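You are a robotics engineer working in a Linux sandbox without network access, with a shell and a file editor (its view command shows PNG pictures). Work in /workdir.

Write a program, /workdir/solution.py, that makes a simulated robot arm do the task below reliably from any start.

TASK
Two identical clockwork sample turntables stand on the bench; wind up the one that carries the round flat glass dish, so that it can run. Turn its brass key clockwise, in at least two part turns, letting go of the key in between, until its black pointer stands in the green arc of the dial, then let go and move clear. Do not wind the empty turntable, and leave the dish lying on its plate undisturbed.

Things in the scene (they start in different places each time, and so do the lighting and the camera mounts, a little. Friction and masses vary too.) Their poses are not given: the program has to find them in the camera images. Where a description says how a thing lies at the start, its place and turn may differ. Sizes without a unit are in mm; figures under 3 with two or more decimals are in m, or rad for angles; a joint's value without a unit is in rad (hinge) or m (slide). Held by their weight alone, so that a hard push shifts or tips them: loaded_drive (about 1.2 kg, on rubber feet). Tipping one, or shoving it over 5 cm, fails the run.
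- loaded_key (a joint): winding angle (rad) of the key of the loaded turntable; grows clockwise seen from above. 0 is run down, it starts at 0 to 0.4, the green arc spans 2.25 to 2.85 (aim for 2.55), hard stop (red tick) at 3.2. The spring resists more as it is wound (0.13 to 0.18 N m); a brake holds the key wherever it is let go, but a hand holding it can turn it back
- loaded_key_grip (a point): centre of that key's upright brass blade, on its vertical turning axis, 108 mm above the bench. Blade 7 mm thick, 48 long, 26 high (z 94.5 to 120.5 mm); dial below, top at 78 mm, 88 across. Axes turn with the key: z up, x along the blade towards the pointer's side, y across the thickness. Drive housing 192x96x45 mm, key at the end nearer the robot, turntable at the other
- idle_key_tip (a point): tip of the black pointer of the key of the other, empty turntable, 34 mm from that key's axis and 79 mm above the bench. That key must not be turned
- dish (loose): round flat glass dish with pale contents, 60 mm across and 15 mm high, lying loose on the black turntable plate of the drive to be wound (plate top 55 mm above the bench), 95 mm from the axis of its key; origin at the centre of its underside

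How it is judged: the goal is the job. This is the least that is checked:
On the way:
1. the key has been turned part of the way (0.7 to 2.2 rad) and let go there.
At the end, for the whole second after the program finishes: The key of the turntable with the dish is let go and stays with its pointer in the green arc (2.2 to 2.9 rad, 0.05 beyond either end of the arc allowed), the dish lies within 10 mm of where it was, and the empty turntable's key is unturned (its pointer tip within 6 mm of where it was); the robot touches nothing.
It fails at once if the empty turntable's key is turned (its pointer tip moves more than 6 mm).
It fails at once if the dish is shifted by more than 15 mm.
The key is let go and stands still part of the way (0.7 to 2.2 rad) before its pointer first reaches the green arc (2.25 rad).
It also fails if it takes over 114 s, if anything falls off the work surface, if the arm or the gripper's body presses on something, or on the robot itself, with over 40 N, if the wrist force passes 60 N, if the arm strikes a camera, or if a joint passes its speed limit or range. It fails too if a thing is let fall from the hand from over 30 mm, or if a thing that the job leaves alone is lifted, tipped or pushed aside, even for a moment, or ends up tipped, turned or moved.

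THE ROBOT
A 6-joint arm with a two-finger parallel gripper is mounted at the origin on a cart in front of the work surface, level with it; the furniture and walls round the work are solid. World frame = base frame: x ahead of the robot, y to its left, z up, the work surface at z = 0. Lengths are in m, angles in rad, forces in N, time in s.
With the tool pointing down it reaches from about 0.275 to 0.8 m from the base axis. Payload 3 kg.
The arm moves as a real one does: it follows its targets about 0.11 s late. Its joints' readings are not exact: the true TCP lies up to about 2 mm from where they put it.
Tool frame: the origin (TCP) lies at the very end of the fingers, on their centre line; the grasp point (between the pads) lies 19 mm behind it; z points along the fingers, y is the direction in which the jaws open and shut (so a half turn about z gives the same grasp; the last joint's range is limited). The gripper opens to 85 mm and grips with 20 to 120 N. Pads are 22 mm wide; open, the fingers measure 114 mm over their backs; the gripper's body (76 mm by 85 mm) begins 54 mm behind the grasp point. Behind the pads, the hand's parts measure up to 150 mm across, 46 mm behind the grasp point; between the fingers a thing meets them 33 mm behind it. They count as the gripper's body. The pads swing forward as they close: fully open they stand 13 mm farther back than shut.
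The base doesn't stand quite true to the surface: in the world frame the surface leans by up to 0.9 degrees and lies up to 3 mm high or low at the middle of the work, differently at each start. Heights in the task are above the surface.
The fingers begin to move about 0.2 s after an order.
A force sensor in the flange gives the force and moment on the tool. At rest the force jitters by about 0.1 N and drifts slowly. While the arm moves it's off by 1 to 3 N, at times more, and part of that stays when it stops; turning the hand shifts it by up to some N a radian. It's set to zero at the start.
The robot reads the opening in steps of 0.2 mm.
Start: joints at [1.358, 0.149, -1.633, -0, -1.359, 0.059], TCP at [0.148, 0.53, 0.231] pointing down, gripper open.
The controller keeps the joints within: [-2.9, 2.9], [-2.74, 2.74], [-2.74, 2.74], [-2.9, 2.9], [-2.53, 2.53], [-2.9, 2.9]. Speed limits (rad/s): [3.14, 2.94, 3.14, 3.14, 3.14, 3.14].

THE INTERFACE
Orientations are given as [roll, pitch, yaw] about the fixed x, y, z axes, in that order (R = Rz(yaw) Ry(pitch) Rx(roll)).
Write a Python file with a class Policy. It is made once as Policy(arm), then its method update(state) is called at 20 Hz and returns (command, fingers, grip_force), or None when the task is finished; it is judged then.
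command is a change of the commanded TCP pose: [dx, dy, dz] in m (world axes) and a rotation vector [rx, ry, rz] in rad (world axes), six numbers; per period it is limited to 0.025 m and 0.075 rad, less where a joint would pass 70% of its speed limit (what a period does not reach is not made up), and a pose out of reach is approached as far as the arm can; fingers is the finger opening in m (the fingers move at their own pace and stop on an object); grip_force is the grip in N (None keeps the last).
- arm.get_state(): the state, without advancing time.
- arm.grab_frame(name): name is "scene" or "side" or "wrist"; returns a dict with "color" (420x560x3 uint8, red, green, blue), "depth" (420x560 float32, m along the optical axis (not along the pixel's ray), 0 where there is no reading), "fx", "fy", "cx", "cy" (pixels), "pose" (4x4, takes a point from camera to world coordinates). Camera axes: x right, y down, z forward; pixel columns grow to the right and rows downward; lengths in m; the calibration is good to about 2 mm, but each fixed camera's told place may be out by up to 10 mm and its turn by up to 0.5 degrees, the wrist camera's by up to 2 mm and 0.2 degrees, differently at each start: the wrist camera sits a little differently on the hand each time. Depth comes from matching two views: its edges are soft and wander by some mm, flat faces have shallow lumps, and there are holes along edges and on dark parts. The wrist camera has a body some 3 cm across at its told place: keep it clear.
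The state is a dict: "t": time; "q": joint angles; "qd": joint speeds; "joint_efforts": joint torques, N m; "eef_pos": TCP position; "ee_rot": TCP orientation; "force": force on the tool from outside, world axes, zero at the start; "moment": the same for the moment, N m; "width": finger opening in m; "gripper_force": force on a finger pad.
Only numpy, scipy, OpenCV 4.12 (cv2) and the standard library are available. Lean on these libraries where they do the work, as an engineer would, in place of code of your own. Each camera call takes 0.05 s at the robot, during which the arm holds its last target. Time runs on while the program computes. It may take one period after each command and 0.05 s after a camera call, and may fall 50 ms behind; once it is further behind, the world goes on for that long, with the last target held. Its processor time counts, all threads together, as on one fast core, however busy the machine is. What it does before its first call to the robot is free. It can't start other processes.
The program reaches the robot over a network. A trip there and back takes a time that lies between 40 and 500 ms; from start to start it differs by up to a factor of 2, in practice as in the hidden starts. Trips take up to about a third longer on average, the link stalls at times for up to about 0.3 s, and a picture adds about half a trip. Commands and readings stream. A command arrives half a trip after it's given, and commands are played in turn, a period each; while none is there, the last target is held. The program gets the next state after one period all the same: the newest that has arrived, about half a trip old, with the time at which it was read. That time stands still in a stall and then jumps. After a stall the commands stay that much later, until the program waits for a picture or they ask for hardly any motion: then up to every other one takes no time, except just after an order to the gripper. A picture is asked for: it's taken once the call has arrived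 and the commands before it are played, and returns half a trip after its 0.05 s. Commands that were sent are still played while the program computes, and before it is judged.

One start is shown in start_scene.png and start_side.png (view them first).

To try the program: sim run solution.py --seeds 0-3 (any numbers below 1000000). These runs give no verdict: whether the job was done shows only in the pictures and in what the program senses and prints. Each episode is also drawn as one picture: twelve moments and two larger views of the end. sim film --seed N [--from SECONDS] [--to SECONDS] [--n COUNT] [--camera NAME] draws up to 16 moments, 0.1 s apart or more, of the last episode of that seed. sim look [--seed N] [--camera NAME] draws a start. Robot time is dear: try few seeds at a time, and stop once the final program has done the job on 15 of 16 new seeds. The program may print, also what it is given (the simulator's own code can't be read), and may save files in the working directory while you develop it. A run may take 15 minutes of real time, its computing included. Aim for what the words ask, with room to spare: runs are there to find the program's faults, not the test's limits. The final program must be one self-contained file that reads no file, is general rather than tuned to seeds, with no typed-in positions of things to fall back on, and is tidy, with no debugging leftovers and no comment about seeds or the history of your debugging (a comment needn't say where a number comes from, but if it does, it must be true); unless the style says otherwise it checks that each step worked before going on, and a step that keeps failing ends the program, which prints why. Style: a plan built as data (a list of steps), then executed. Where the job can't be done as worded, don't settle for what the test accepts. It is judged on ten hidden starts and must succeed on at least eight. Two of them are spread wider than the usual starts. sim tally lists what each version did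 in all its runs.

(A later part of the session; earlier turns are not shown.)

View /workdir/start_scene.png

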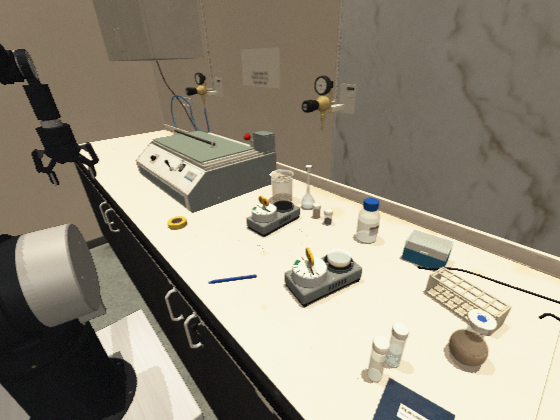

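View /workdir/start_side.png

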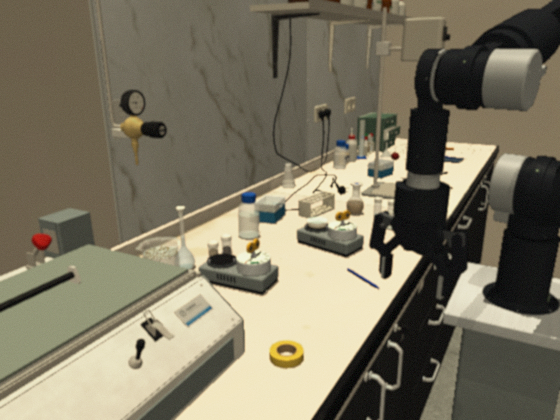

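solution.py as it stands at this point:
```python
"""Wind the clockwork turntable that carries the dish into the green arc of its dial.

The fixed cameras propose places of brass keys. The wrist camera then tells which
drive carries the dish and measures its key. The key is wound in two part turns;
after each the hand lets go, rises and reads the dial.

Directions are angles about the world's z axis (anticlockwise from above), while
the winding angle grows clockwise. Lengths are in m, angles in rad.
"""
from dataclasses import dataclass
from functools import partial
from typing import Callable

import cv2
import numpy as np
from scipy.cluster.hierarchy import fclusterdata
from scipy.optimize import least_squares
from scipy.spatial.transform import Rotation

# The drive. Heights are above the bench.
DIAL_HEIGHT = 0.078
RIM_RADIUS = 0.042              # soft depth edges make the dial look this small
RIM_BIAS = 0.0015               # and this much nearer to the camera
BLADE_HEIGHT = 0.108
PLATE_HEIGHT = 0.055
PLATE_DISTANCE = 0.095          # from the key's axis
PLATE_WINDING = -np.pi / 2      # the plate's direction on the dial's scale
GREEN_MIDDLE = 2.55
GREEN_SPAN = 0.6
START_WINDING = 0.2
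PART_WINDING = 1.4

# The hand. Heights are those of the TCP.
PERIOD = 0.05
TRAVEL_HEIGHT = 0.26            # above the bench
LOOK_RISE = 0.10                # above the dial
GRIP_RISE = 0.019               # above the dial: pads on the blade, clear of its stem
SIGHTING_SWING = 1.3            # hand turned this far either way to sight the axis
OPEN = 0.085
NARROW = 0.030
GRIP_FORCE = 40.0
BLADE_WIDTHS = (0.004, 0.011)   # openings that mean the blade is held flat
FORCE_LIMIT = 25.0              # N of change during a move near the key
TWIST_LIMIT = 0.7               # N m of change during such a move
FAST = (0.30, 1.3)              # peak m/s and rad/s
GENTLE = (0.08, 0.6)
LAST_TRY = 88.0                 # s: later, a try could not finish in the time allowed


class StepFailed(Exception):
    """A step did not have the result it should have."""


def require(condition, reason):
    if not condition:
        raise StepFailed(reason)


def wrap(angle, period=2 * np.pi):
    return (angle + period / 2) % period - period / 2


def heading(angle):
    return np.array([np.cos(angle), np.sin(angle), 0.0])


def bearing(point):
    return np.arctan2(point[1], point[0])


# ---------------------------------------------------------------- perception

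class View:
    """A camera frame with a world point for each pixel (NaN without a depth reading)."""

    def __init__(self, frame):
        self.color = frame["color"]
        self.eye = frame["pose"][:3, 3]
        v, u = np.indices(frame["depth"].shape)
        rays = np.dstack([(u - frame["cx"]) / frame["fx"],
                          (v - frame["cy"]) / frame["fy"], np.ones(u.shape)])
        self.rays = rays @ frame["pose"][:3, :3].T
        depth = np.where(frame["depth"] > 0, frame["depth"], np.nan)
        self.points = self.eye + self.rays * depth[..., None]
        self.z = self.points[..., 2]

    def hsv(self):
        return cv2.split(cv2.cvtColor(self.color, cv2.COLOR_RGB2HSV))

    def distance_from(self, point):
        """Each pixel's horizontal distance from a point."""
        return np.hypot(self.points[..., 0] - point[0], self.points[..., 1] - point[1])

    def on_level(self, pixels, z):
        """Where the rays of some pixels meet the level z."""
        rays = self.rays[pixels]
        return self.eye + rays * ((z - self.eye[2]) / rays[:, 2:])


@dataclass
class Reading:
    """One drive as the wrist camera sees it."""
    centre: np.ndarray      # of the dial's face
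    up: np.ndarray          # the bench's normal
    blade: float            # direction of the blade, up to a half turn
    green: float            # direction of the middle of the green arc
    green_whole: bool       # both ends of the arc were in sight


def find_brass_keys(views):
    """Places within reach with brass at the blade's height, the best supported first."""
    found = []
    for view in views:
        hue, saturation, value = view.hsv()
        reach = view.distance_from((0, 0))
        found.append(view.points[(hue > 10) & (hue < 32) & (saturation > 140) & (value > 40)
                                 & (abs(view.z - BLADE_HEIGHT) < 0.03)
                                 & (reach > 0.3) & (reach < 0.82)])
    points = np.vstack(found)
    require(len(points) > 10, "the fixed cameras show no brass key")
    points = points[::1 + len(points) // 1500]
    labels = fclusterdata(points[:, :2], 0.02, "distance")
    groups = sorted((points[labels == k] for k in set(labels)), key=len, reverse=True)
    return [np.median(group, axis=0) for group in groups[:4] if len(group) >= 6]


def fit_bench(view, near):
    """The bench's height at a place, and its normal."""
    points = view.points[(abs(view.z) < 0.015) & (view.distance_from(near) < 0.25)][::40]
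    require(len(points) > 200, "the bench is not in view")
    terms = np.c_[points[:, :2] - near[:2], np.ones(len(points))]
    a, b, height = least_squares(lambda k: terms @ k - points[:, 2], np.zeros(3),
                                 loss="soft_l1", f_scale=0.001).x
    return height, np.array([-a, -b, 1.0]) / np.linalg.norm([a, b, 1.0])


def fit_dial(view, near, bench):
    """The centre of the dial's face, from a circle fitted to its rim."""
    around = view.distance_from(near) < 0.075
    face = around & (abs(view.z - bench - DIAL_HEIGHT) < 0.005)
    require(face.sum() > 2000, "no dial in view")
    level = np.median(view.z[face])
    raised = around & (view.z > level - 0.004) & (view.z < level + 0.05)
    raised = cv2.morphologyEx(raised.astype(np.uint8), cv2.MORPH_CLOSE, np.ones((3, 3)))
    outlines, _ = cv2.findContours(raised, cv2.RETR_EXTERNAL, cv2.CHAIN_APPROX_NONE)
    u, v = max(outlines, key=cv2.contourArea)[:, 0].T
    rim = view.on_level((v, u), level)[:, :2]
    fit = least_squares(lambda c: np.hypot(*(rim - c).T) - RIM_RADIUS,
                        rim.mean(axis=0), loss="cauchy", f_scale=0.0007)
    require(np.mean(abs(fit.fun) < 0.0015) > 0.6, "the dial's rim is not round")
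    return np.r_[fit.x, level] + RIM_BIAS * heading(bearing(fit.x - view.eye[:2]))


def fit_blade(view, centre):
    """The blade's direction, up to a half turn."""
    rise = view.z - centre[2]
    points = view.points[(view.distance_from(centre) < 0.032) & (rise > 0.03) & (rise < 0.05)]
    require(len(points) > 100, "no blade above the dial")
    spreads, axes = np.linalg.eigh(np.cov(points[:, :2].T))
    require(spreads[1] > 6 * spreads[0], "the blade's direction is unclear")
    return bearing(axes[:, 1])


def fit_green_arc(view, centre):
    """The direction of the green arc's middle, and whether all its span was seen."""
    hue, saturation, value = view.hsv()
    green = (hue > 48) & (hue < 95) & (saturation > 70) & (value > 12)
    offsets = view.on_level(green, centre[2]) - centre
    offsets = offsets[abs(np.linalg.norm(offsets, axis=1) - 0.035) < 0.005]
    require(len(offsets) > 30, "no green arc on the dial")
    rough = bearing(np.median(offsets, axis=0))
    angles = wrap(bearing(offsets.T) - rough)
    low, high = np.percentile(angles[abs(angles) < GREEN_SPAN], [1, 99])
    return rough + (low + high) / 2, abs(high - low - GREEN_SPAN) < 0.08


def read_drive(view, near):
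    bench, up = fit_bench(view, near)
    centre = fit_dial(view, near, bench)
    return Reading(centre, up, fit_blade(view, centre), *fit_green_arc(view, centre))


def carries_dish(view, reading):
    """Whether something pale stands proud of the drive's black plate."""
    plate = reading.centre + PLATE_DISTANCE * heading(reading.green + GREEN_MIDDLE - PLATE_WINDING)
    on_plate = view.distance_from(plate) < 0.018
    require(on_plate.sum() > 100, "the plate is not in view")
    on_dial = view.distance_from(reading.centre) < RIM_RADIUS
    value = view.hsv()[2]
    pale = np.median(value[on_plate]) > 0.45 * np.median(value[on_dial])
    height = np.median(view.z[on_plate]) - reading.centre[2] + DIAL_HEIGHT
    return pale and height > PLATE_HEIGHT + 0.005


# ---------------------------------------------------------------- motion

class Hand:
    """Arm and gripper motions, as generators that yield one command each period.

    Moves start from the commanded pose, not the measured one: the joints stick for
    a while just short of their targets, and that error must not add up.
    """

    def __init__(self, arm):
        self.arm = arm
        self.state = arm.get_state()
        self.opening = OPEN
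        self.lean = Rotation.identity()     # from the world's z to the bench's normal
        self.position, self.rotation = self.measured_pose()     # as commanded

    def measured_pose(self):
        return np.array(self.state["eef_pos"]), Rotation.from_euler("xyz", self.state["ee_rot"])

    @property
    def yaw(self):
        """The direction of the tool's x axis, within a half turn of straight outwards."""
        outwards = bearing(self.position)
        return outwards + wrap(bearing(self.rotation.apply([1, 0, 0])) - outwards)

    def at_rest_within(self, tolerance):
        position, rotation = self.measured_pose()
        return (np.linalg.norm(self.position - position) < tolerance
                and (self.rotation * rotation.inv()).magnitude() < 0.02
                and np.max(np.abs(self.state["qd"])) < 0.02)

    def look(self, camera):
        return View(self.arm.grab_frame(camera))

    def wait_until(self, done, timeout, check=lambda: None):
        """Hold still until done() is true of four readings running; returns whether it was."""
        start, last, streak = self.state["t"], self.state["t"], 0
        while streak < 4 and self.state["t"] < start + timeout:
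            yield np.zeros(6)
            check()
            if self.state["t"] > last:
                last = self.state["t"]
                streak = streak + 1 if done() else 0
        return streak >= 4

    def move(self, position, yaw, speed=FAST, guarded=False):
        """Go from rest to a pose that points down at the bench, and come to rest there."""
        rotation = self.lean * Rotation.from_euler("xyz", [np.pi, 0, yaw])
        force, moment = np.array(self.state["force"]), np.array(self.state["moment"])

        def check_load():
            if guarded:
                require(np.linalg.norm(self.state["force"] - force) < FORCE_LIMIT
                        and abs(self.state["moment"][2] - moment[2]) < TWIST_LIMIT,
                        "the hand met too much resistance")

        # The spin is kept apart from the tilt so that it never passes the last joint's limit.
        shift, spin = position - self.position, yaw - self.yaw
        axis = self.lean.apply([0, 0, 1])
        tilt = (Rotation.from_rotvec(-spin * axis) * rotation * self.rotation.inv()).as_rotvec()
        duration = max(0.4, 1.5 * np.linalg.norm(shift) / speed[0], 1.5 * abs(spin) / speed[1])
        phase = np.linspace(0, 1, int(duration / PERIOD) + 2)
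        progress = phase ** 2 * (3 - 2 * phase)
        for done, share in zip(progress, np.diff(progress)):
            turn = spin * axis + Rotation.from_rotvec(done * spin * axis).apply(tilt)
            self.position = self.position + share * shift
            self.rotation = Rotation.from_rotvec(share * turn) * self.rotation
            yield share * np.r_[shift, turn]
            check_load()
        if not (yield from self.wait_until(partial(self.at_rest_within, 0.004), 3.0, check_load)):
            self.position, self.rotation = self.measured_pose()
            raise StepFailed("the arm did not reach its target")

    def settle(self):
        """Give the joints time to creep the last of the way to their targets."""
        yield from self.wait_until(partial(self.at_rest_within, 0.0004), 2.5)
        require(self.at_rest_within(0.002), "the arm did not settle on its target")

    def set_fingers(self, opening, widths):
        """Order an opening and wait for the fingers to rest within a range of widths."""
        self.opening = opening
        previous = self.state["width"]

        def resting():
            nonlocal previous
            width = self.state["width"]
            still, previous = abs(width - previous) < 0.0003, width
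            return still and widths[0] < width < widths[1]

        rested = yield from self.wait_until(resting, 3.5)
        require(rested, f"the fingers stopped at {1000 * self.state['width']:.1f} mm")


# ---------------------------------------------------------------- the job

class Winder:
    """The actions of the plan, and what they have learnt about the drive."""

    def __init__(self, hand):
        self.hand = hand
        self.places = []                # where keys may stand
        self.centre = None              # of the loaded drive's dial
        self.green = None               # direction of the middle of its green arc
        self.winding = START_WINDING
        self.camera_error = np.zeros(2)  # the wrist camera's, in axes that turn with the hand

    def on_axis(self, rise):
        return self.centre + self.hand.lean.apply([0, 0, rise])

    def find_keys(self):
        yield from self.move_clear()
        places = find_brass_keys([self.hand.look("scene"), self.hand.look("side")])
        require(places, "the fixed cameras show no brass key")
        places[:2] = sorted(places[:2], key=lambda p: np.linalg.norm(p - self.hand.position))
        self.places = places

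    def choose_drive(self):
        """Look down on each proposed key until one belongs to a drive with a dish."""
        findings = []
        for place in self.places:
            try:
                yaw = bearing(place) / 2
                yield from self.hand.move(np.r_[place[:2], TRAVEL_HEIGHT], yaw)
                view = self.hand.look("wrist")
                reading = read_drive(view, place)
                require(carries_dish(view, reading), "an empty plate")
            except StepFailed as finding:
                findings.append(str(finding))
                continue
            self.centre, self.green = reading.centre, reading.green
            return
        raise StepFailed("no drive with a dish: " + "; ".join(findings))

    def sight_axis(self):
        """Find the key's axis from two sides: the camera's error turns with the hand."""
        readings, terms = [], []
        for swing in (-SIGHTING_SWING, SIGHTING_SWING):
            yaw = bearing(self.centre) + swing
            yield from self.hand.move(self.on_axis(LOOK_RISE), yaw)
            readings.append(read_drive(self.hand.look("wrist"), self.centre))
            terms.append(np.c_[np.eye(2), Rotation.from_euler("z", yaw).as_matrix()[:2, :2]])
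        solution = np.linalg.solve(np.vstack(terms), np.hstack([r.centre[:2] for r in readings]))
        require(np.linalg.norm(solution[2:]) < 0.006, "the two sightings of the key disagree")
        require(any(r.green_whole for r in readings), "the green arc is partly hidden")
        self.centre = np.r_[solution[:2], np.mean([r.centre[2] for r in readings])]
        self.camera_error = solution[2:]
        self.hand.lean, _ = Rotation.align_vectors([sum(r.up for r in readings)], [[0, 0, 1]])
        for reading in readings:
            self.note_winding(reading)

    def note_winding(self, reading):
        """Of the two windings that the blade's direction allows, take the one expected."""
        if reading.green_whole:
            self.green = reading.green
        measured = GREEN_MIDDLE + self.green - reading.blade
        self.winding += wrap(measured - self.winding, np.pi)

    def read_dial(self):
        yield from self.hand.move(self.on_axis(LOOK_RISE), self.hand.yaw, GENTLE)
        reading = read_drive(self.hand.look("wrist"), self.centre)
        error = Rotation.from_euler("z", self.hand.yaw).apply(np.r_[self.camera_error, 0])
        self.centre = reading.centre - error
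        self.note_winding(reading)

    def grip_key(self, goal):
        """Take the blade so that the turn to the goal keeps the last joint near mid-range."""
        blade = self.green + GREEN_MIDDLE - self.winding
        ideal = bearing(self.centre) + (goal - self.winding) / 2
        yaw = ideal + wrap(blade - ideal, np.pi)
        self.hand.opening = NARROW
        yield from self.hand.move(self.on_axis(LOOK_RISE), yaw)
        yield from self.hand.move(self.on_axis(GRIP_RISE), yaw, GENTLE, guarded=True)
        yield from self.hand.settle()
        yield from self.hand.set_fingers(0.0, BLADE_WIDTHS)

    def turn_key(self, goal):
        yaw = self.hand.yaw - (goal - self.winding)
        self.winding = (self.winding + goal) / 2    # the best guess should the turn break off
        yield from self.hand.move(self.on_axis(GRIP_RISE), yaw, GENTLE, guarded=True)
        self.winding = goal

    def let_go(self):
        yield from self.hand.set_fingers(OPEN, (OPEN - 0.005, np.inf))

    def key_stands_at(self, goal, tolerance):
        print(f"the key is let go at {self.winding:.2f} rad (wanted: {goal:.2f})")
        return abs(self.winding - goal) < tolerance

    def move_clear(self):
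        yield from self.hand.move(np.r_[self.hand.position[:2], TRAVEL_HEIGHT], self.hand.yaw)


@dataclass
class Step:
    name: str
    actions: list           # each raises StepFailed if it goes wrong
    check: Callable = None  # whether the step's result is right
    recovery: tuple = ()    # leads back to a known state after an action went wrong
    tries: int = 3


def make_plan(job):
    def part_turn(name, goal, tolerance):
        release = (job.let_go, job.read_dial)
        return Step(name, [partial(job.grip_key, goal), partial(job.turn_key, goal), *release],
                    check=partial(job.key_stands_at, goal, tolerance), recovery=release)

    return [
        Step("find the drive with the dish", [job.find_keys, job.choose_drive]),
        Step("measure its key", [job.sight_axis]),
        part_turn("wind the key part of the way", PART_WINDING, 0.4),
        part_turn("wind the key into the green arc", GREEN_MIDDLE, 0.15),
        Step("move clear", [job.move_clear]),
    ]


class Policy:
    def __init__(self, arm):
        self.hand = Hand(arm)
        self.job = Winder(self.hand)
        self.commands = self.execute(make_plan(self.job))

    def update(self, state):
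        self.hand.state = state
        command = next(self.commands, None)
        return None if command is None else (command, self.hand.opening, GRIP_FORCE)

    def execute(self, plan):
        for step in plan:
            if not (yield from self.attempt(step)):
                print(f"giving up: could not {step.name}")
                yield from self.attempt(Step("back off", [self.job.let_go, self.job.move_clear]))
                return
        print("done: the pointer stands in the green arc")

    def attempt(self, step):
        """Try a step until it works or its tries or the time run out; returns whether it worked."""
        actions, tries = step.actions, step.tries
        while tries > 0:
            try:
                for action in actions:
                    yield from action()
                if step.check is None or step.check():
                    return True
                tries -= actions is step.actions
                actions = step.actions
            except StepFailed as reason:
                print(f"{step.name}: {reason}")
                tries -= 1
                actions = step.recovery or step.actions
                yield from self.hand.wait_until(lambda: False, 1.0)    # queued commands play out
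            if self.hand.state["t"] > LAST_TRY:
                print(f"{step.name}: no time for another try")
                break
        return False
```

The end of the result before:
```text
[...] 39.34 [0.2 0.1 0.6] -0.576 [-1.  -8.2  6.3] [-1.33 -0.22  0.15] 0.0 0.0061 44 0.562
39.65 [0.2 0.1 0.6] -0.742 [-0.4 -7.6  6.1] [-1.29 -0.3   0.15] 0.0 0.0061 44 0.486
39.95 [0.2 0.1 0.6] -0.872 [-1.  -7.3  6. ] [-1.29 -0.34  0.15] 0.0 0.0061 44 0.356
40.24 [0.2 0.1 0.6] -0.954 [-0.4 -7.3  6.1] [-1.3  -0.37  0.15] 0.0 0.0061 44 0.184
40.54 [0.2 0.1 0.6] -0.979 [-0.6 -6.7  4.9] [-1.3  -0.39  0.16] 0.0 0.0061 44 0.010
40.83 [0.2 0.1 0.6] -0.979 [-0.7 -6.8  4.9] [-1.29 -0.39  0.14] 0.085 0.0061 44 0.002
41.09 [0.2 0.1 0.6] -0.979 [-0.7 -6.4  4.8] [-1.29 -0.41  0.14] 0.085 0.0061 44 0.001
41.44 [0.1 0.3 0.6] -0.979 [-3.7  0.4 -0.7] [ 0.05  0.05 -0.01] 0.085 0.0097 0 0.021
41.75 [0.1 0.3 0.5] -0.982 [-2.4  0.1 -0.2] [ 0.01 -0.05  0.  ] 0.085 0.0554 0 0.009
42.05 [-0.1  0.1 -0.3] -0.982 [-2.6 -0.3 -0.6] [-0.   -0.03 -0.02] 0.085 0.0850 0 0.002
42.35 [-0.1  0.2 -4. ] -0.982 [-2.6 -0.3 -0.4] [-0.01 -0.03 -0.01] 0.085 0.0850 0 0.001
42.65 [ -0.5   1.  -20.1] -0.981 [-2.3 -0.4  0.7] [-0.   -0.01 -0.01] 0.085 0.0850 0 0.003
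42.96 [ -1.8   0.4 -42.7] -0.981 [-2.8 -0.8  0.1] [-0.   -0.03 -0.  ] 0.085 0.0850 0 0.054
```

```bash
cd /workdir; python3 - <<'E'
s=open('solution.py').read()
s=s.replace('''GENTLE = (0.08, 0.6)
''','''GENTLE = (0.08, 0.5)
SENSOR_LEVER = 0.18             # from the force sensor to the pads
GIVE_RATE = 0.0001              # m/s that the hand gives way for each N of side load
GIVE_THRESHOLD = 1.0            # N
GIVE_RANGE = 0.004
''')
s=s.replace('''     # as commanded
''','''     # as commanded
        self.free_moment = None             # the moment before gripping, while the key is held
        self.given = np.zeros(3)            # how far the hand has given way since then
''')
s=s.replace('''    def wait_until(''','''    def command(self, shift=np.zeros(3), turn=np.zeros(3)):
        """One period's command. While it holds the key, the hand also gives way to side load."""
        if self.free_moment is not None:
            # The moment drifts much less than the force does as the hand turns.
            mx, my, _ = self.state["moment"] - self.free_moment
            load = np.array([-my, mx, 0.0]) / SENSOR_LEVER
            load -= np.clip(load, -GIVE_THRESHOLD, GIVE_THRESHOLD)
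            given = np.clip(self.given + GIVE_RATE * PERIOD * load, -GIVE_RANGE, GIVE_RANGE)
            shift, self.given = shift + given - self.given, given
        self.position = self.position + shift
        self.rotation = Rotation.from_rotvec(turn) * self.rotation
        return np.r_[shift, turn]

    def wait_until(''')
s=s.replace("            yield np.zeros(6)\n            check()","            yield self.command()\n            check()")
s=s.replace('''            self.position = self.position + share * shift
            self.rotation = Rotation.from_rotvec(share * turn) * self.rotation
            yield share * np.r_[shift, turn]
''','''            yield self.command(share * shift, share * turn)
''')
a=s.index('    def settle');b=s.index('    def set_fingers')
s=s[:a]+'''    def grip(self):
        settled = yield from self.wait_until(partial(self.at_rest_within, 0.0015), 2.5)
        require(settled, "the arm did not settle on its target")
        self.free_moment, self.given = np.array(self.state["moment"]), np.zeros(3)
        yield from self.set_fingers(0.0, BLADE_WIDTHS)

    def release(self):
        self.free_moment = None
        yield from self.set_fingers(OPEN, (OPEN - 0.005, np.inf))

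'''+s[b:]
s=s.replace('''        yield from self.hand.settle()
        yield from self.hand.set_fingers(0.0, BLADE_WIDTHS)
''','''        yield from self.hand.grip()
''')
s=s.replace('''        yield from self.hand.move(self.on_axis(GRIP_RISE), yaw, GENTLE, guarded=True)
        self.winding = goal

    def let_go(self):
        yield from self.hand.set_fingers(OPEN, (OPEN - 0.005, np.inf))
''','''        yield from self.hand.move(self.hand.position, yaw, GENTLE, guarded=True)
        self.winding = goal

    def let_go(self):
        yield from self.hand.release()
''')
open('solution.py','w').write(s)
E
cat > f.py <<'E'
import pickle,sys,numpy as np
for n in sys.argv[1:]:
    L=pickle.load(open(n,'rb'))
    h=[s for s,o in L['st'] if s['gripper_force']>10]
    m=np.array([np.hypot(*s['moment'][:2])/.18 for s in h])
    print(n,'side load mean %.1f max %.1f'%(m.mean(),m.max()),'Mz max %.2f'%max(abs(s['moment'][2]) for s in h),'q6 %.2f'%max(abs(s['q'][5]) for s,o in L['st']),m[::12].round(0).astype(int).tolist())
E
cat solution.py tail.py > dev.py; sim run dev.py --seeds 2-4; python3 f.py data/r00[5-9].pkl
```

```text
seed 2: ran (44.54 s)
  peaks (forces smoothed over 0.04 s; joint_speed as a share of its limit): {'wrist_N': 12.11, 'joint_speed': 0.4}
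  printed:
      read 13.0 [0.4804 0.3386 0.0785] green 2.169 wind 0.279 True
      read 13.0 [0.4804 0.3386 0.0785] green 2.147 wind 0.261 True
      read 27.5 [0.4798 0.3391 0.0785] green 2.162 wind 1.408 True
    the key is let go at 1.41 rad (wanted: 1.40)
      read 40.7 [0.4798 0.3392 0.0785] green 2.159 wind 2.529 True
    the key is let go at 2.53 rad (wanted: 2.55)
    done: the pointer stands in the green arc
    camerr [-0.0017 -0.001 ] lean [0.0114 0.0006 0.    ] c [0.4798 0.3392 0.0785]
seed 3: ran (42.73 s)
  peaks (forces smoothed over 0.04 s; joint_speed as a share of its limit): {'wrist_N': 13.2, 'joint_speed': 0.4}
  printed:
      read 14.7 [0.5161 0.007  0.0751] green 2.315 wind 0.261 True
      read 14.7 [0.5161 0.007  0.0751] green 2.297 wind 0.233 True
      read 27.4 [0.5159 0.007  0.0751] green 2.305 wind 1.411 True
    the key is let go at 1.41 rad (wanted: 1.40)
      read 39.4 [0.5161 0.0074 0.0751] green 2.312 wind 2.564 True
    the key is let go at 2.56 rad (wanted: 2.55)
    done: the pointer stands in the green arc
    camerr [-0.     -0.0004] lean [ 0.0076 -0.0125  0.    ] c [0.5161 0.0074 0.0751]
seed 4: ran (39.67 s)
  peaks (forces smoothed over 0.04 s; joint_speed as a share of its limit): {'wrist_N': 15.88, 'joint_speed': 0.41}
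  printed:
      read 11.6 [0.5233 0.3068 0.0798] green 2.234 wind 0.326 True
      read 11.6 [0.5233 0.3068 0.0798] green 2.219 wind 0.301 True
      read 24.0 [0.5233 0.3069 0.0797] green 2.236 wind 1.418 True
    the key is let go at 1.42 rad (wanted: 1.40)
      read 36.3 [0.5232 0.3069 0.0797] green 2.235 wind 2.534 True
    the key is let go at 2.53 rad (wanted: 2.55)
    done: the pointer stands in the green arc
    camerr [ 0.0002 -0.0004] lean [-0.0011  0.0123  0.    ] c [0.5232 0.3069 0.0797]
seed 2 drawn, picture: /workdir/pics/film_10_2.png
seed 3 drawn, picture: /workdir/pics/film_10_3.png
seed 4 drawn, picture: /workdir/pics/film_10_4.png
3 run
data/r005.pkl side load mean 7.4 max 12.7 Mz max 0.15 q6 1.41 [3, 3, 0, 3, 8, 9, 8, 8, 6, 7, 8, 10, 12, 13, 13]
data/r006.pkl side load mean 7.4 max 9.3 Mz max 0.17 q6 1.65 [5, 4, 5, 7, 9, 8, 8, 9, 8, 8, 8, 8, 7, 7, 8, 7]
data/r007.pkl side load mean 6.3 max 10.0 Mz max 0.15 q6 1.41 [5, 5, 4, 0, 2, 4, 6, 7, 7, 7, 7, 8, 8, 9, 10, 10, 10]
data/r008.pkl side load mean 8.2 max 10.5 Mz max 0.18 q6 1.49 [4, 4, 4, 6, 7, 8, 9, 8, 10, 10, 10, 10, 9, 10, 10, 10]
data/r009.pkl side load mean 6.2 max 9.1 Mz max 0.17 q6 1.64 [3, 4, 5, 7, 8, 8, 8, 8, 8, 9, 9, 8, 5, 4, 2, 3, 5, 5]
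```

```bash
cd /workdir; python3 - <<'E'
import pickle,numpy as np
np.set_printoptions(precision=2,suppress=True,linewidth=200)
for n in ('data/r008.pkl','data/r009.pkl'):
  L=pickle.load(open(n,'rb'))
  h=[s for s,o in L['st'] if s['gripper_force']>10];p0=h[0]['cmd']
  for s in h[::8]:print('%.1f'%s['t'],(s['cmd']-p0)*1e3,(s['eef_pos']-p0)*1e3,s['ee_rot'][:2]*1000,'%.2f'%s['ee_rot'][2],s['force'],s['moment'])
E
```

```text
16.5 [0. 0. 0.] [0.36 0.15 0.61] [-3129.76     1.92] 1.32 [ 3.36 -2.08  3.72] [-0.34 -0.57  0.02]
16.9 [ 0.03 -0.1   0.  ] [0.39 0.21 0.59] [-3129.87     1.83] 1.32 [ 2.77 -2.97  5.86] [-0.67 -0.36  0.02]
17.3 [ 0.07 -0.21  0.  ] [0.39 0.21 0.59] [-3129.89     1.89] 1.32 [ 3.07 -3.11  5.42] [-0.65 -0.4   0.16]
17.6 [ 0.12 -0.31  0.  ] [0.4  0.21 0.59] [-3130.08     2.7 ] 1.25 [ 3.15 -3.05  5.21] [-0.63 -0.48  0.16]
18.1 [ 0.2  -0.41  0.  ] [0.42 0.21 0.59] [-3130.66     4.4 ] 1.09 [ 3.81 -2.71  4.93] [-0.66 -0.67  0.16]
18.5 [ 0.33 -0.52  0.  ] [0.45 0.2  0.59] [-3131.7      6.32] 0.91 [ 4.68 -2.06  4.42] [-0.68 -0.86  0.16]
18.8 [ 0.5  -0.64  0.  ] [0.46 0.19 0.6 ] [-3133.       7.93] 0.73 [ 5.1  -2.16  3.91] [-0.74 -1.02  0.16]
19.3 [ 0.7  -0.77  0.  ] [0.48 0.18 0.6 ] [-3134.8      9.48] 0.53 [ 6.41 -2.76  3.57] [-0.82 -1.21  0.16]
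19.7 [ 0.94 -0.92  0.  ] [0.5  0.17 0.61] [-3136.4     10.42] 0.37 [ 7.06 -2.39  4.41] [-0.91 -1.3   0.16]
20.1 [ 1.19 -1.09  0.  ] [0.51 0.16 0.61] [-3137.58    10.91] 0.26 [ 7.33 -2.98  3.99] [-0.99 -1.36  0.15]
20.5 [ 1.4  -1.24  0.  ] [0.48 0.17 0.6 ] [-3137.92    11.08] 0.23 [ 7.02 -1.41  4.2 ] [-0.86 -1.19  0.14]
20.9 [ 1.43 -1.26  0.  ] [0.48 0.17 0.6 ] [-3137.92    11.08] 0.23 [ 7.15 -1.75  4.38] [-0.85 -1.19  0.14]
28.7 [-0.09 -0.09 -0.02] [-0.11  0.51  0.6 ] [-3139.9     11.27] 0.23 [ 0.7  -6.7   9.56] [-1.79 -0.08  0.12]
29.0 [-0.09 -0.47 -0.02] [-0.11  0.51  0.6 ] [-3139.9     11.27] 0.23 [ 0.88 -6.76  9.65] [-1.8  -0.07  0.13]
29.5 [-0.09 -0.85 -0.02] [-0.11  0.51  0.6 ] [-3140.21    11.3 ] 0.20 [ 0.67 -6.24  8.68] [-1.75 -0.08  0.14]
29.9 [-0.07 -1.22 -0.02] [-0.18  0.41  0.5 ] [-3141.47    11.46] 0.10 [ 4.48 -6.57 13.22] [-1.76 -0.68  0.16]
30.3 [ 0.04 -1.58 -0.02] [-0.17  0.42  0.5 ] [3139.99   11.32] -0.05 [ 5.52 -5.2  12.15] [-1.66 -0.76  0.15]
30.7 [ 0.18 -1.91 -0.02] [-0.16  0.43  0.5 ] [3137.9    10.79] -0.25 [ 5.98 -3.48 11.5 ] [-1.49 -0.88  0.15]
31.1 [ 0.34 -2.21 -0.02] [-0.15  0.45  0.5 ] [3135.94    9.85] -0.44 [ 6.45 -2.8  11.49] [-1.38 -0.99  0.13]
31.4 [ 0.54 -2.48 -0.02] [-0.14  0.46  0.5 ] [3134.38    8.73] -0.61 [ 7.78 -2.69 10.96] [-1.28 -1.13  0.12]
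31.8 [ 0.76 -2.74 -0.02] [-0.13  0.47  0.51] [3133.18    7.52] -0.76 [ 7.77 -2.34 11.04] [-1.22 -1.24  0.14]
32.2 [ 1.01 -2.99 -0.02] [-0.12  0.47  0.5 ] [3132.44    6.55] -0.87 [ 8.99 -2.36  9.62] [-1.18 -1.37  0.13]
32.6 [ 1.28 -3.23 -0.02] [-0.11  0.47  0.51] [3132.29    6.32] -0.90 [ 9.05 -1.47  9.55] [-1.16 -1.4   0.11]
33.1 [ 1.28 -3.23 -0.02] [-0.11  0.47  0.51] [3132.29    6.33] -0.90 [ 9.17 -1.58  9.52] [-1.15 -1.4   0.13]
19.1 [0. 0. 0.] [0.18 0.45 0.65] [-3138.32   -12.21] 1.29 [ 3.01 -2.52  3.17] [-0.36 -0.5  -0.04]
19.5 [ 0.05 -0.11  0.  ] [0.19 0.51 0.62] [-3138.4    -12.28] 1.29 [ 2.78 -3.1   5.13] [-0.66 -0.41 -0.04]
19.9 [ 0.1  -0.21  0.  ] [0.19 0.51 0.62] [-3138.4    -12.28] 1.29 [ 2.52 -2.82  5.11] [-0.66 -0.41 -0.05]
20.3 [ 0.16 -0.32  0.  ] [0.21 0.51 0.63] [-3138.     -12.18] 1.26 [ 3.   -4.35  4.7 ] [-0.66 -0.53  0.13]
20.7 [ 0.27 -0.42  0.  ] [0.24 0.5  0.63] [-3136.74   -11.74] 1.15 [ 3.64 -4.25  4.82] [-0.7  -0.81  0.12]
21.1 [ 0.44 -0.55  0.  ] [0.27 0.49 0.63] [-3135.08   -10.92] 1.00 [ 5.63 -4.6   4.2 ] [-0.76 -1.13  0.13]
21.5 [ 0.67 -0.68  0.  ] [0.29 0.49 0.64] [-3133.14    -9.51] 0.81 [ 6.56 -4.75  3.97] [-0.8  -1.28  0.13]
21.9 [ 0.9  -0.81  0.  ] [0.27 0.49 0.64] [-3131.46    -7.68] 0.61 [ 5.89 -5.21  4.59] [-0.79 -1.15  0.13]
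22.3 [ 1.12 -0.95  0.  ] [0.28 0.48 0.64] [-3130.21    -5.61] 0.42 [ 5.71 -6.33  4.33] [-0.92 -1.19  0.12]
22.7 [ 1.33 -1.12  0.  ] [0.27 0.47 0.64] [-3129.58    -4.02] 0.29 [ 5.02 -6.39  4.45] [-0.99 -1.11  0.13]
23.1 [ 1.54 -1.32  0.  ] [0.25 0.47 0.63] [-3129.23    -2.7 ] 0.18 [ 3.48 -6.8   5.71] [-0.99 -0.98  0.12]
23.5 [ 1.71 -1.51  0.  ] [0.25 0.46 0.63] [-3129.18    -2.38] 0.16 [ 3.29 -6.85  5.38] [-1.05 -0.98  0.12]
23.9 [ 1.74 -1.53  0.  ] [0.25 0.46 0.63] [-3129.18    -2.38] 0.16 [ 3.19 -6.73  5.28] [-1.05 -0.99  0.12]
24.3 [ 1.74 -1.53  0.  ] [0.25 0.46 0.63] [-3129.18    -2.38] 0.16 [ 3.34 -6.61  5.44] [-1.05 -1.    0.12]
32.6 [-0.56  0.26 -0.03] [-1.13  0.53 -0.36] [-3131.4     -0.63] 0.16 [-1.37 -9.32  7.39] [-1.56  0.06 -0.07]
33.0 [-0.56 -0.05 -0.03] [-1.13  0.53 -0.35] [-3131.39    -0.64] 0.16 [-1.35 -9.35  7.59] [-1.55  0.06 -0.07]
33.4 [-0.56 -0.35 -0.03] [-1.13  0.53 -0.35] [-3131.38    -0.32] 0.13 [-1.76 -9.09  6.52] [-1.5   0.04  0.13]
33.8 [-0.56 -0.63 -0.03] [-1.13  0.55 -0.35] [-3131.36     0.69] 0.03 [-1.13 -7.94  6.76] [-1.35 -0.    0.14]
34.2 [-0.53 -0.83 -0.03] [-1.16  0.54 -0.41] [-3131.51     1.94] -0.10 [ 0.08 -6.13 10.21] [-0.84 -0.4   0.12]
34.6 [-0.47 -0.92 -0.03] [-1.15  0.59 -0.4 ] [-3131.9      3.69] -0.28 [ 0.82 -3.05 10.03] [-0.41 -0.56  0.13]
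35.0 [-0.4  -0.94 -0.03] [-1.08  0.68 -0.4 ] [-3132.48     5.4 ] -0.47 [-0.76 -1.47 10.61] [-0.22 -0.42  0.14]
35.4 [-0.31 -0.94 -0.03] [-0.99  0.77 -0.4 ] [-3133.39     7.07] -0.68 [-0.83 -1.85 10.18] [-0.03 -0.43  0.15]
35.8 [-0.22 -0.94 -0.03] [-0.95  0.8  -0.38] [-3134.44     8.25] -0.84 [2.35 0.73 9.8 ] [ 0.25 -0.8   0.14]
36.2 [-0.1  -0.93 -0.03] [-0.88  0.86 -0.39] [-3135.       8.92] -0.93 [0.5  0.52 9.35] [ 0.16 -0.67  0.15]
36.6 [ 0.03 -0.92 -0.03] [-0.87  0.87 -0.38] [-3135.3      9.16] -0.97 [1.09 0.2  9.24] [ 0.23 -0.78  0.14]
37.0 [ 0.06 -0.92 -0.03] [-0.87  0.87 -0.38] [-3135.3      9.17] -0.97 [1.17 0.32 9.34] [ 0.23 -0.78  0.15]
37.4 [ 0.06 -0.92 -0.03] [-0.87  0.87 -0.38] [-3135.31     9.17] -0.97 [ 1.03 -0.02  9.34] [ 0.23 -0.79  0.15]
```

```bash
cd /workdir; python3 - <<'E'
import re
s=open('solution.py').read()
s=re.sub(r'SENSOR_LEVER.*?GIVE_RANGE = 0.004\n','',s,1,flags=re.S)
s=re.sub(r'        self.free_moment = None   .*\n        self.given.*\n','',s)
a=s.index('    def command(');b=s.index('    def wait_until');s=s[:a]+s[b:]
s=s.replace("yield self.command()","yield np.zeros(6)")
s=s.replace('''            yield self.command(share * shift, share * turn)
''','''            self.position = self.position + share * shift
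            self.rotation = Rotation.from_rotvec(share * turn) * self.rotation
            yield share * np.r_[shift, turn]
''')
s=s.replace('''        self.free_moment, self.given = np.array(self.state["moment"]), np.zeros(3)\n''','').replace("        self.free_moment = None\n","")
s=s.replace('''    def let_go(self):
        yield from self.hand.release()

''','').replace("self.job.let_go","self.hand.release").replace("job.let_go","job.hand.release")
s=s.replace("GRIP_FORCE = 40.0","GRIP_FORCE = 25.0")
open('solution.py','w').write(s)
E
cat solution.py tail.py > dev.py; sim run dev.py --seeds 5-7; python3 f.py data/r01[0-2].pkl
```

```text
seed 5: ran (45.88 s)
  peaks (forces smoothed over 0.04 s; joint_speed as a share of its limit): {'wrist_N': 8.58, 'joint_speed': 0.41}
  printed:
      read 16.4 [ 0.5146 -0.0966  0.0733] green 2.270 wind 0.405 True
      read 16.4 [ 0.5146 -0.0966  0.0733] green 2.270 wind 0.398 True
      read 29.3 [ 0.5144 -0.0962  0.0734] green 2.268 wind 1.398 True
    the key is let go at 1.40 rad (wanted: 1.40)
      read 42.2 [ 0.5143 -0.0955  0.0733] green 2.260 wind 2.533 True
    the key is let go at 2.53 rad (wanted: 2.55)
    done: the pointer stands in the green arc
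    camerr [ 0.0012 -0.0011] lean [0.0159 0.0019 0.    ] c [ 0.5143 -0.0955  0.0733]
seed 6: ran (41.24 s)
  peaks (forces smoothed over 0.04 s; joint_speed as a share of its limit): {'wrist_N': 7.71, 'joint_speed': 0.4}
  printed:
      read 11.7 [0.4926 0.3598 0.0828] green 1.902 wind 0.398 True
      read 11.7 [0.4926 0.3598 0.0828] green 1.890 wind 0.374 True
      read 25.2 [0.4919 0.3605 0.0827] green 1.896 wind 1.419 True
    the key is let go at 1.42 rad (wanted: 1.40)
      read 37.8 [0.4922 0.3606 0.0828] green 1.895 wind 2.551 True
    the key is let go at 2.55 rad (wanted: 2.55)
    done: the pointer stands in the green arc
    camerr [-0.0004 -0.0011] lean [0.0041 0.0146 0.    ] c [0.4922 0.3606 0.0828]
seed 7: ran (48.4 s)
  peaks (forces smoothed over 0.04 s; joint_speed as a share of its limit): {'wrist_N': 11.47, 'joint_speed': 0.4}
  printed:
      read 16.8 [0.5032 0.071  0.0783] green 2.271 wind 0.186 True
      read 16.8 [0.5032 0.071  0.0783] green 2.272 wind 0.200 True
      read 30.8 [0.5028 0.0717 0.0783] green 2.272 wind 1.393 True
    the key is let go at 1.39 rad (wanted: 1.40)
      read 44.5 [0.5028 0.0726 0.0782] green 2.267 wind 2.547 True
    the key is let go at 2.55 rad (wanted: 2.55)
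    done: the pointer stands in the green arc
    camerr [-0.0004 -0.0002] lean [ 0.0146 -0.0039  0.    ] c [0.5028 0.0726 0.0782]
seed 5 drawn, picture: /workdir/pics/film_13_5.png
seed 6 drawn, picture: /workdir/pics/film_13_6.png
seed 7 drawn, picture: /workdir/pics/film_13_7.png
3 run
data/r010.pkl side load mean 5.0 max 9.9 Mz max 0.40 q6 1.92 [1, 3, 3, 5, 7, 8, 7, 8, 5, 5, 4, 2, 2, 5, 5, 6]
data/r011.pkl side load mean 6.0 max 9.0 Mz max 0.22 q6 1.42 [1, 1, 2, 4, 6, 7, 7, 7, 5, 5, 6, 7, 8, 8, 8, 9, 9]
data/r012.pkl side load mean 4.7 max 8.9 Mz max 0.16 q6 1.37 [0, 0, 1, 2, 5, 6, 9, 8, 8, 3, 3, 3, 4, 5, 5, 5, 6, 6]
<stdin>:3: DeprecationWarning: 'count' is passed as positional argument
```

```bash
cd /workdir; python3 - <<'E'
s=open('solution.py').read()
s=s.replace('''        yield from self.set_fingers(OPEN, (OPEN - 0.005, np.inf))
''','''        yield from self.set_fingers(NARROW, (NARROW - 0.005, np.inf))

    def open_wide(self):
        """Take the fingers out of the wrist camera's view."""
        yield from self.set_fingers(OPEN, (OPEN - 0.005, np.inf))
''')
s=s.replace('''self.hand.yaw, GENTLE)
        reading =''','''self.hand.yaw, GENTLE)
        yield from self.hand.open_wide()
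        reading =''')
s=s.replace('''                tries -= actions is step.actions
''','''                if actions is step.actions:     # a recovery that works costs no try
                    tries -= 1
''')
s=s.replace('''    def wait_until(self''','''    def pause(self, seconds):
        for _ in range(round(seconds / PERIOD)):
            yield np.zeros(6)

    def wait_until(self''').replace("self.hand.wait_until(lambda: False, 1.0)    # queued commands play out","self.hand.pause(1.0)     # lets queued commands play out")
s=s.replace("GRIP_FORCE = 25.0","GRIP_FORCE = 25.0               # N")
open('solution.py','w').write(s)
E
cat > g.py <<'E'
import pickle,glob,numpy as np
from solution import *
np.set_printoptions(precision=1,suppress=True,linewidth=200)
for n in sorted(glob.glob('data/r*.pkl'))[4:]:
    L=pickle.load(open(n,'rb'));V=[View(f) for f in L['fr']]
    ks=find_brass_keys(V[:2]);o=[]
    for k in ks:
        for v in V[:2]:
            h,s,val=v.hsv();m=(v.distance_from(k)<.03)&(abs(v.z-.108)<.03)&(h>10)&(h<32)&(val>40)
            o.append((int((m&(s>140)).sum()),int((m&(s>180)).sum())))
    print(n,len(ks),o)
    ds=[]
    for i,r in L['rd'][-4:]:
        v=V[i];h,s,val=v.hsv();c=r['centre']
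        g=v.distance_from(c+.035*heading(r['green']+.2))<.002
        pl=c+.095*heading(r['green']+2.55+np.pi/2);m=(v.distance_from(pl)<.042)&(v.z>c[2]-.011)&(v.z<c[2]+.003)
        p=v.points[m][:,:2].astype('f4');(x,y),R=cv2.minEnclosingCircle(p*1000)
        ds.append(np.r_[np.array([x,y])-c[:2]*1000,R])
        print('    green hsv',[int(np.median(a[g])) if g.any() else -1 for a in (h,s,val)],'dish rel. to dial',ds[-1])
E
python3 g.py 2>&1; sed -n '165,400p' solution.py
```

```text
data/r007.pkl 2 [(18, 16), (126, 97), (88, 66), (39, 29)]
    green hsv [72, 122, 70] dish rel. to dial [95.4 12.9 35. ]
    green hsv [73, 127, 36] dish rel. to dial [94.1 11.1 34.1]
    green hsv [73, 122, 88] dish rel. to dial [93.8 12.2 33.5]
    green hsv [72, 120, 86] dish rel. to dial [96.6 12.2 36.2]
data/r008.pkl 2 [(21, 6), (67, 7), (41, 11), (39, 4)]
    green hsv [70, 97, 55] dish rel. to dial [94.6  8.4 33.3]
    green hsv [71, 113, 53] dish rel. to dial [95.1  6.9 33.8]
    green hsv [70, 106, 51] dish rel. to dial [94.4  7.1 32.6]
    green hsv [70, 97, 54] dish rel. to dial [94.5  8.8 33.9]
data/r009.pkl 2 [(18, 12), (128, 94), (43, 32), (62, 44)]
    green hsv [72, 132, 61] dish rel. to dial [95.6  0.5 34.4]
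    green hsv [72, 132, 56] dish rel. to dial [96.3 -2.4 34.5]
    green hsv [72, 130, 58] dish rel. to dial [95.3 -1.5 33.1]
    green hsv [72, 129, 64] dish rel. to dial [96.1 -0.1 34.1]
data/r010.pkl 2 [(25, 8), (153, 109), (19, 0), (63, 43)]
    green hsv [74, 145, 38] dish rel. to dial [ 91.6 -25.5  33.3]
    green hsv [74, 131, 67] dish rel. to dial [ 90.8 -26.1  33.7]
    green hsv [75, 142, 35] dish rel. to dial [ 90.7 -25.6  32.8]
    green hsv [74, 133, 64] dish rel. to dial [ 91.4 -24.9  34.1]
data/r011.pkl 2 [(112, 95), (47, 38), (10, 8), (115, 88)]
    green hsv [70, 131, 41] dish rel. to dial [95.4 11.4 34.9]
    green hsv [70, 124, 85] dish rel. to dial [95.8  8.9 33.3]
    green hsv [70, 126, 81] dish rel. to dial [95.6  9.3 33.3]
    green hsv [70, 125, 81] dish rel. to dial [96.1  9.9 34.2]
data/r012.pkl 2 [(48, 6), (60, 41), (56, 4), (23, 1)]
    green hsv [74, 129, 59] dish rel. to dial [95.3 10.  34.3]
    green hsv [90, 102, 6] dish rel. to dial [96.2  7.3 34.7]
    green hsv [73, 132, 55] dish rel. to dial [94.8  8.4 33.5]
    green hsv [74, 132, 54] dish rel. to dial [95.7  9.3 34.3]
    """The direction of the green arc's middle, and whether all its span was seen."""
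    hue, saturation, value = view.hsv()
    green = (hue > 48) & (hue < 95) & (saturation > 70) & (value > 12)
    offsets = view.on_level(green, centre[2]) - centre
    offsets = offsets[abs(np.linalg.norm(offsets, axis=1) - 0.035) < 0.005]
    require(len(offsets) > 30, "no green arc on the dial")
    rough = bearing(np.median(offsets, axis=0))
    angles = wrap(bearing(offsets.T) - rough)
    low, high = np.percentile(angles[abs(angles) < GREEN_SPAN], [1, 99])
    return rough + (low + high) / 2, abs(high - low - GREEN_SPAN) < 0.08


def read_drive(view, near):
    bench, up = fit_bench(view, near)
    centre = fit_dial(view, near, bench)
    return Reading(centre, up, fit_blade(view, centre), *fit_green_arc(view, centre))


def carries_dish(view, reading):
    """Whether something pale stands proud of the drive's black plate."""
    plate = reading.centre + PLATE_DISTANCE * heading(reading.green + GREEN_MIDDLE - PLATE_WINDING)
    on_plate = view.distance_from(plate) < 0.018
    require(on_plate.sum() > 100, "the plate is not in view")
    on_dial = view.distance_from(reading.centre) < RIM_RADIUS
    value = view.hsv()[2]
    pale = np.median(value[on_plate]) > 0.45 * np.median(value[on_dial])
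    height = np.median(view.z[on_plate]) - reading.centre[2] + DIAL_HEIGHT
    return pale and height > PLATE_HEIGHT + 0.005


# ---------------------------------------------------------------- motion

class Hand:
    """Arm and gripper motions, as generators that yield one command each period.

    Moves start from the commanded pose, not the measured one: the joints stick for
    a while just short of their targets, and that error must not add up.
    """

    def __init__(self, arm):
        self.arm = arm
        self.state = arm.get_state()
        self.opening = OPEN
        self.lean = Rotation.identity()     # from the world's z to the bench's normal
        self.position, self.rotation = self.measured_pose()     # as commanded

    def measured_pose(self):
        return np.array(self.state["eef_pos"]), Rotation.from_euler("xyz", self.state["ee_rot"])

    @property
    def yaw(self):
        """The direction of the tool's x axis, within a half turn of straight outwards."""
        outwards = bearing(self.position)
        return outwards + wrap(bearing(self.rotation.apply([1, 0, 0])) - outwards)

    def at_rest_within(self, tolerance):
        position, rotation = self.measured_pose()
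        return (np.linalg.norm(self.position - position) < tolerance
                and (self.rotation * rotation.inv()).magnitude() < 0.02
                and np.max(np.abs(self.state["qd"])) < 0.02)

    def look(self, camera):
        return View(self.arm.grab_frame(camera))

    def pause(self, seconds):
        for _ in range(round(seconds / PERIOD)):
            yield np.zeros(6)

    def wait_until(self, done, timeout, check=lambda: None):
        """Hold still until done() is true of four readings running; returns whether it was."""
        start, last, streak = self.state["t"], self.state["t"], 0
        while streak < 4 and self.state["t"] < start + timeout:
            yield np.zeros(6)
            check()
            if self.state["t"] > last:
                last = self.state["t"]
                streak = streak + 1 if done() else 0
        return streak >= 4

    def move(self, position, yaw, speed=FAST, guarded=False):
        """Go from rest to a pose that points down at the bench, and come to rest there."""
        rotation = self.lean * Rotation.from_euler("xyz", [np.pi, 0, yaw])
        force, moment = np.array(self.state["force"]), np.array(self.state["moment"])

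        def check_load():
            if guarded:
                require(np.linalg.norm(self.state["force"] - force) < FORCE_LIMIT
                        and abs(self.state["moment"][2] - moment[2]) < TWIST_LIMIT,
                        "the hand met too much resistance")

        # The spin is kept apart from the tilt so that it never passes the last joint's limit.
        shift, spin = position - self.position, yaw - self.yaw
        axis = self.lean.apply([0, 0, 1])
        tilt = (Rotation.from_rotvec(-spin * axis) * rotation * self.rotation.inv()).as_rotvec()
        duration = max(0.4, 1.5 * np.linalg.norm(shift) / speed[0], 1.5 * abs(spin) / speed[1])
        phase = np.linspace(0, 1, int(duration / PERIOD) + 2)
        progress = phase ** 2 * (3 - 2 * phase)
        for done, share in zip(progress, np.diff(progress)):
            turn = spin * axis + Rotation.from_rotvec(done * spin * axis).apply(tilt)
            self.position = self.position + share * shift
            self.rotation = Rotation.from_rotvec(share * turn) * self.rotation
            yield share * np.r_[shift, turn]
            check_load()
        if not (yield from self.wait_until(partial(self.at_rest_within, 0.004), 3.0, check_load)):
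            self.position, self.rotation = self.measured_pose()
            raise StepFailed("the arm did not reach its target")

    def grip(self):
        settled = yield from self.wait_until(partial(self.at_rest_within, 0.0015), 2.5)
        require(settled, "the arm did not settle on its target")
        yield from self.set_fingers(0.0, BLADE_WIDTHS)

    def release(self):
        yield from self.set_fingers(NARROW, (NARROW - 0.005, np.inf))

    def open_wide(self):
        """Take the fingers out of the wrist camera's view."""
        yield from self.set_fingers(OPEN, (OPEN - 0.005, np.inf))

    def set_fingers(self, opening, widths):
        """Order an opening and wait for the fingers to rest within a range of widths."""
        self.opening = opening
        previous = self.state["width"]

        def resting():
            nonlocal previous
            width = self.state["width"]
            still, previous = abs(width - previous) < 0.0003, width
            return still and widths[0] < width < widths[1]

        rested = yield from self.wait_until(resting, 3.5)
        require(rested, f"the fingers stopped at {1000 * self.state['width']:.1f} mm")


# ---------------------------------------------------------------- the job

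class Winder:
    """The actions of the plan, and what they have learnt about the drive."""

    def __init__(self, hand):
        self.hand = hand
        self.places = []                # where keys may stand
        self.centre = None              # of the loaded drive's dial
        self.green = None               # direction of the middle of its green arc
        self.winding = START_WINDING
        self.camera_error = np.zeros(2)  # the wrist camera's, in axes that turn with the hand

    def on_axis(self, rise):
        return self.centre + self.hand.lean.apply([0, 0, rise])

    def find_keys(self):
        yield from self.move_clear()
        places = find_brass_keys([self.hand.look("scene"), self.hand.look("side")])
        require(places, "the fixed cameras show no brass key")
        places[:2] = sorted(places[:2], key=lambda p: np.linalg.norm(p - self.hand.position))
        self.places = places

    def choose_drive(self):
        """Look down on each proposed key until one belongs to a drive with a dish."""
        findings = []
        for place in self.places:
            try:
                yaw = bearing(place) / 2
                yield from self.hand.move(np.r_[place[:2], TRAVEL_HEIGHT], yaw)
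                view = self.hand.look("wrist")
                reading = read_drive(view, place)
                require(carries_dish(view, reading), "an empty plate")
            except StepFailed as finding:
                findings.append(str(finding))
                continue
            self.centre, self.green = reading.centre, reading.green
            return
        raise StepFailed("no drive with a dish: " + "; ".join(findings))

    def sight_axis(self):
        """Find the key's axis from two sides: the camera's error turns with the hand."""
        readings, terms = [], []
        for swing in (-SIGHTING_SWING, SIGHTING_SWING):
            yaw = bearing(self.centre) + swing
            yield from self.hand.move(self.on_axis(LOOK_RISE), yaw)
            readings.append(read_drive(self.hand.look("wrist"), self.centre))
            terms.append(np.c_[np.eye(2), Rotation.from_euler("z", yaw).as_matrix()[:2, :2]])
        solution = np.linalg.solve(np.vstack(terms), np.hstack([r.centre[:2] for r in readings]))
        require(np.linalg.norm(solution[2:]) < 0.006, "the two sightings of the key disagree")
        require(any(r.green_whole for r in readings), "the green arc is partly hidden")
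        self.centre = np.r_[solution[:2], np.mean([r.centre[2] for r in readings])]
        self.camera_error = solution[2:]
        self.hand.lean, _ = Rotation.align_vectors([sum(r.up for r in readings)], [[0, 0, 1]])
        for reading in readings:
            self.note_winding(reading)

    def note_winding(self, reading):
        """Of the two windings that the blade's direction allows, take the one expected."""
        if reading.green_whole:
            self.green = reading.green
        measured = GREEN_MIDDLE + self.green - reading.blade
        self.winding += wrap(measured - self.winding, np.pi)

    def read_dial(self):
        yield from self.hand.move(self.on_axis(LOOK_RISE), self.hand.yaw, GENTLE)
        yield from self.hand.open_wide()
        reading = read_drive(self.hand.look("wrist"), self.centre)
        error = Rotation.from_euler("z", self.hand.yaw).apply(np.r_[self.camera_error, 0])
        self.centre = reading.centre - error
        self.note_winding(reading)

    def grip_key(self, goal):
        """Take the blade so that the turn to the goal keeps the last joint near mid-range."""
        blade = self.green + GREEN_MIDDLE - self.winding
        ideal = bearing(self.centre) + (goal - self.winding) / 2
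        yaw = ideal + wrap(blade - ideal, np.pi)
        self.hand.opening = NARROW
        yield from self.hand.move(self.on_axis(LOOK_RISE), yaw)
        yield from self.hand.move(self.on_axis(GRIP_RISE), yaw, GENTLE, guarded=True)
        yield from self.hand.grip()

    def turn_key(self, goal):
        yaw = self.hand.yaw - (goal - self.winding)
        self.winding = (self.winding + goal) / 2    # the best guess should the turn break off
        yield from self.hand.move(self.hand.position, yaw, GENTLE, guarded=True)
        self.winding = goal

    def key_stands_at(self, goal, tolerance):
        print(f"the key is let go at {self.winding:.2f} rad (wanted: {goal:.2f})")
        return abs(self.winding - goal) < tolerance

    def move_clear(self):
        yield from self.hand.move(np.r_[self.hand.position[:2], TRAVEL_HEIGHT], self.hand.yaw)


@dataclass
class Step:
    name: str
    actions: list           # each raises StepFailed if it goes wrong
    check: Callable = None  # whether the step's result is right
    recovery: tuple = ()    # leads back to a known state after an action went wrong
```

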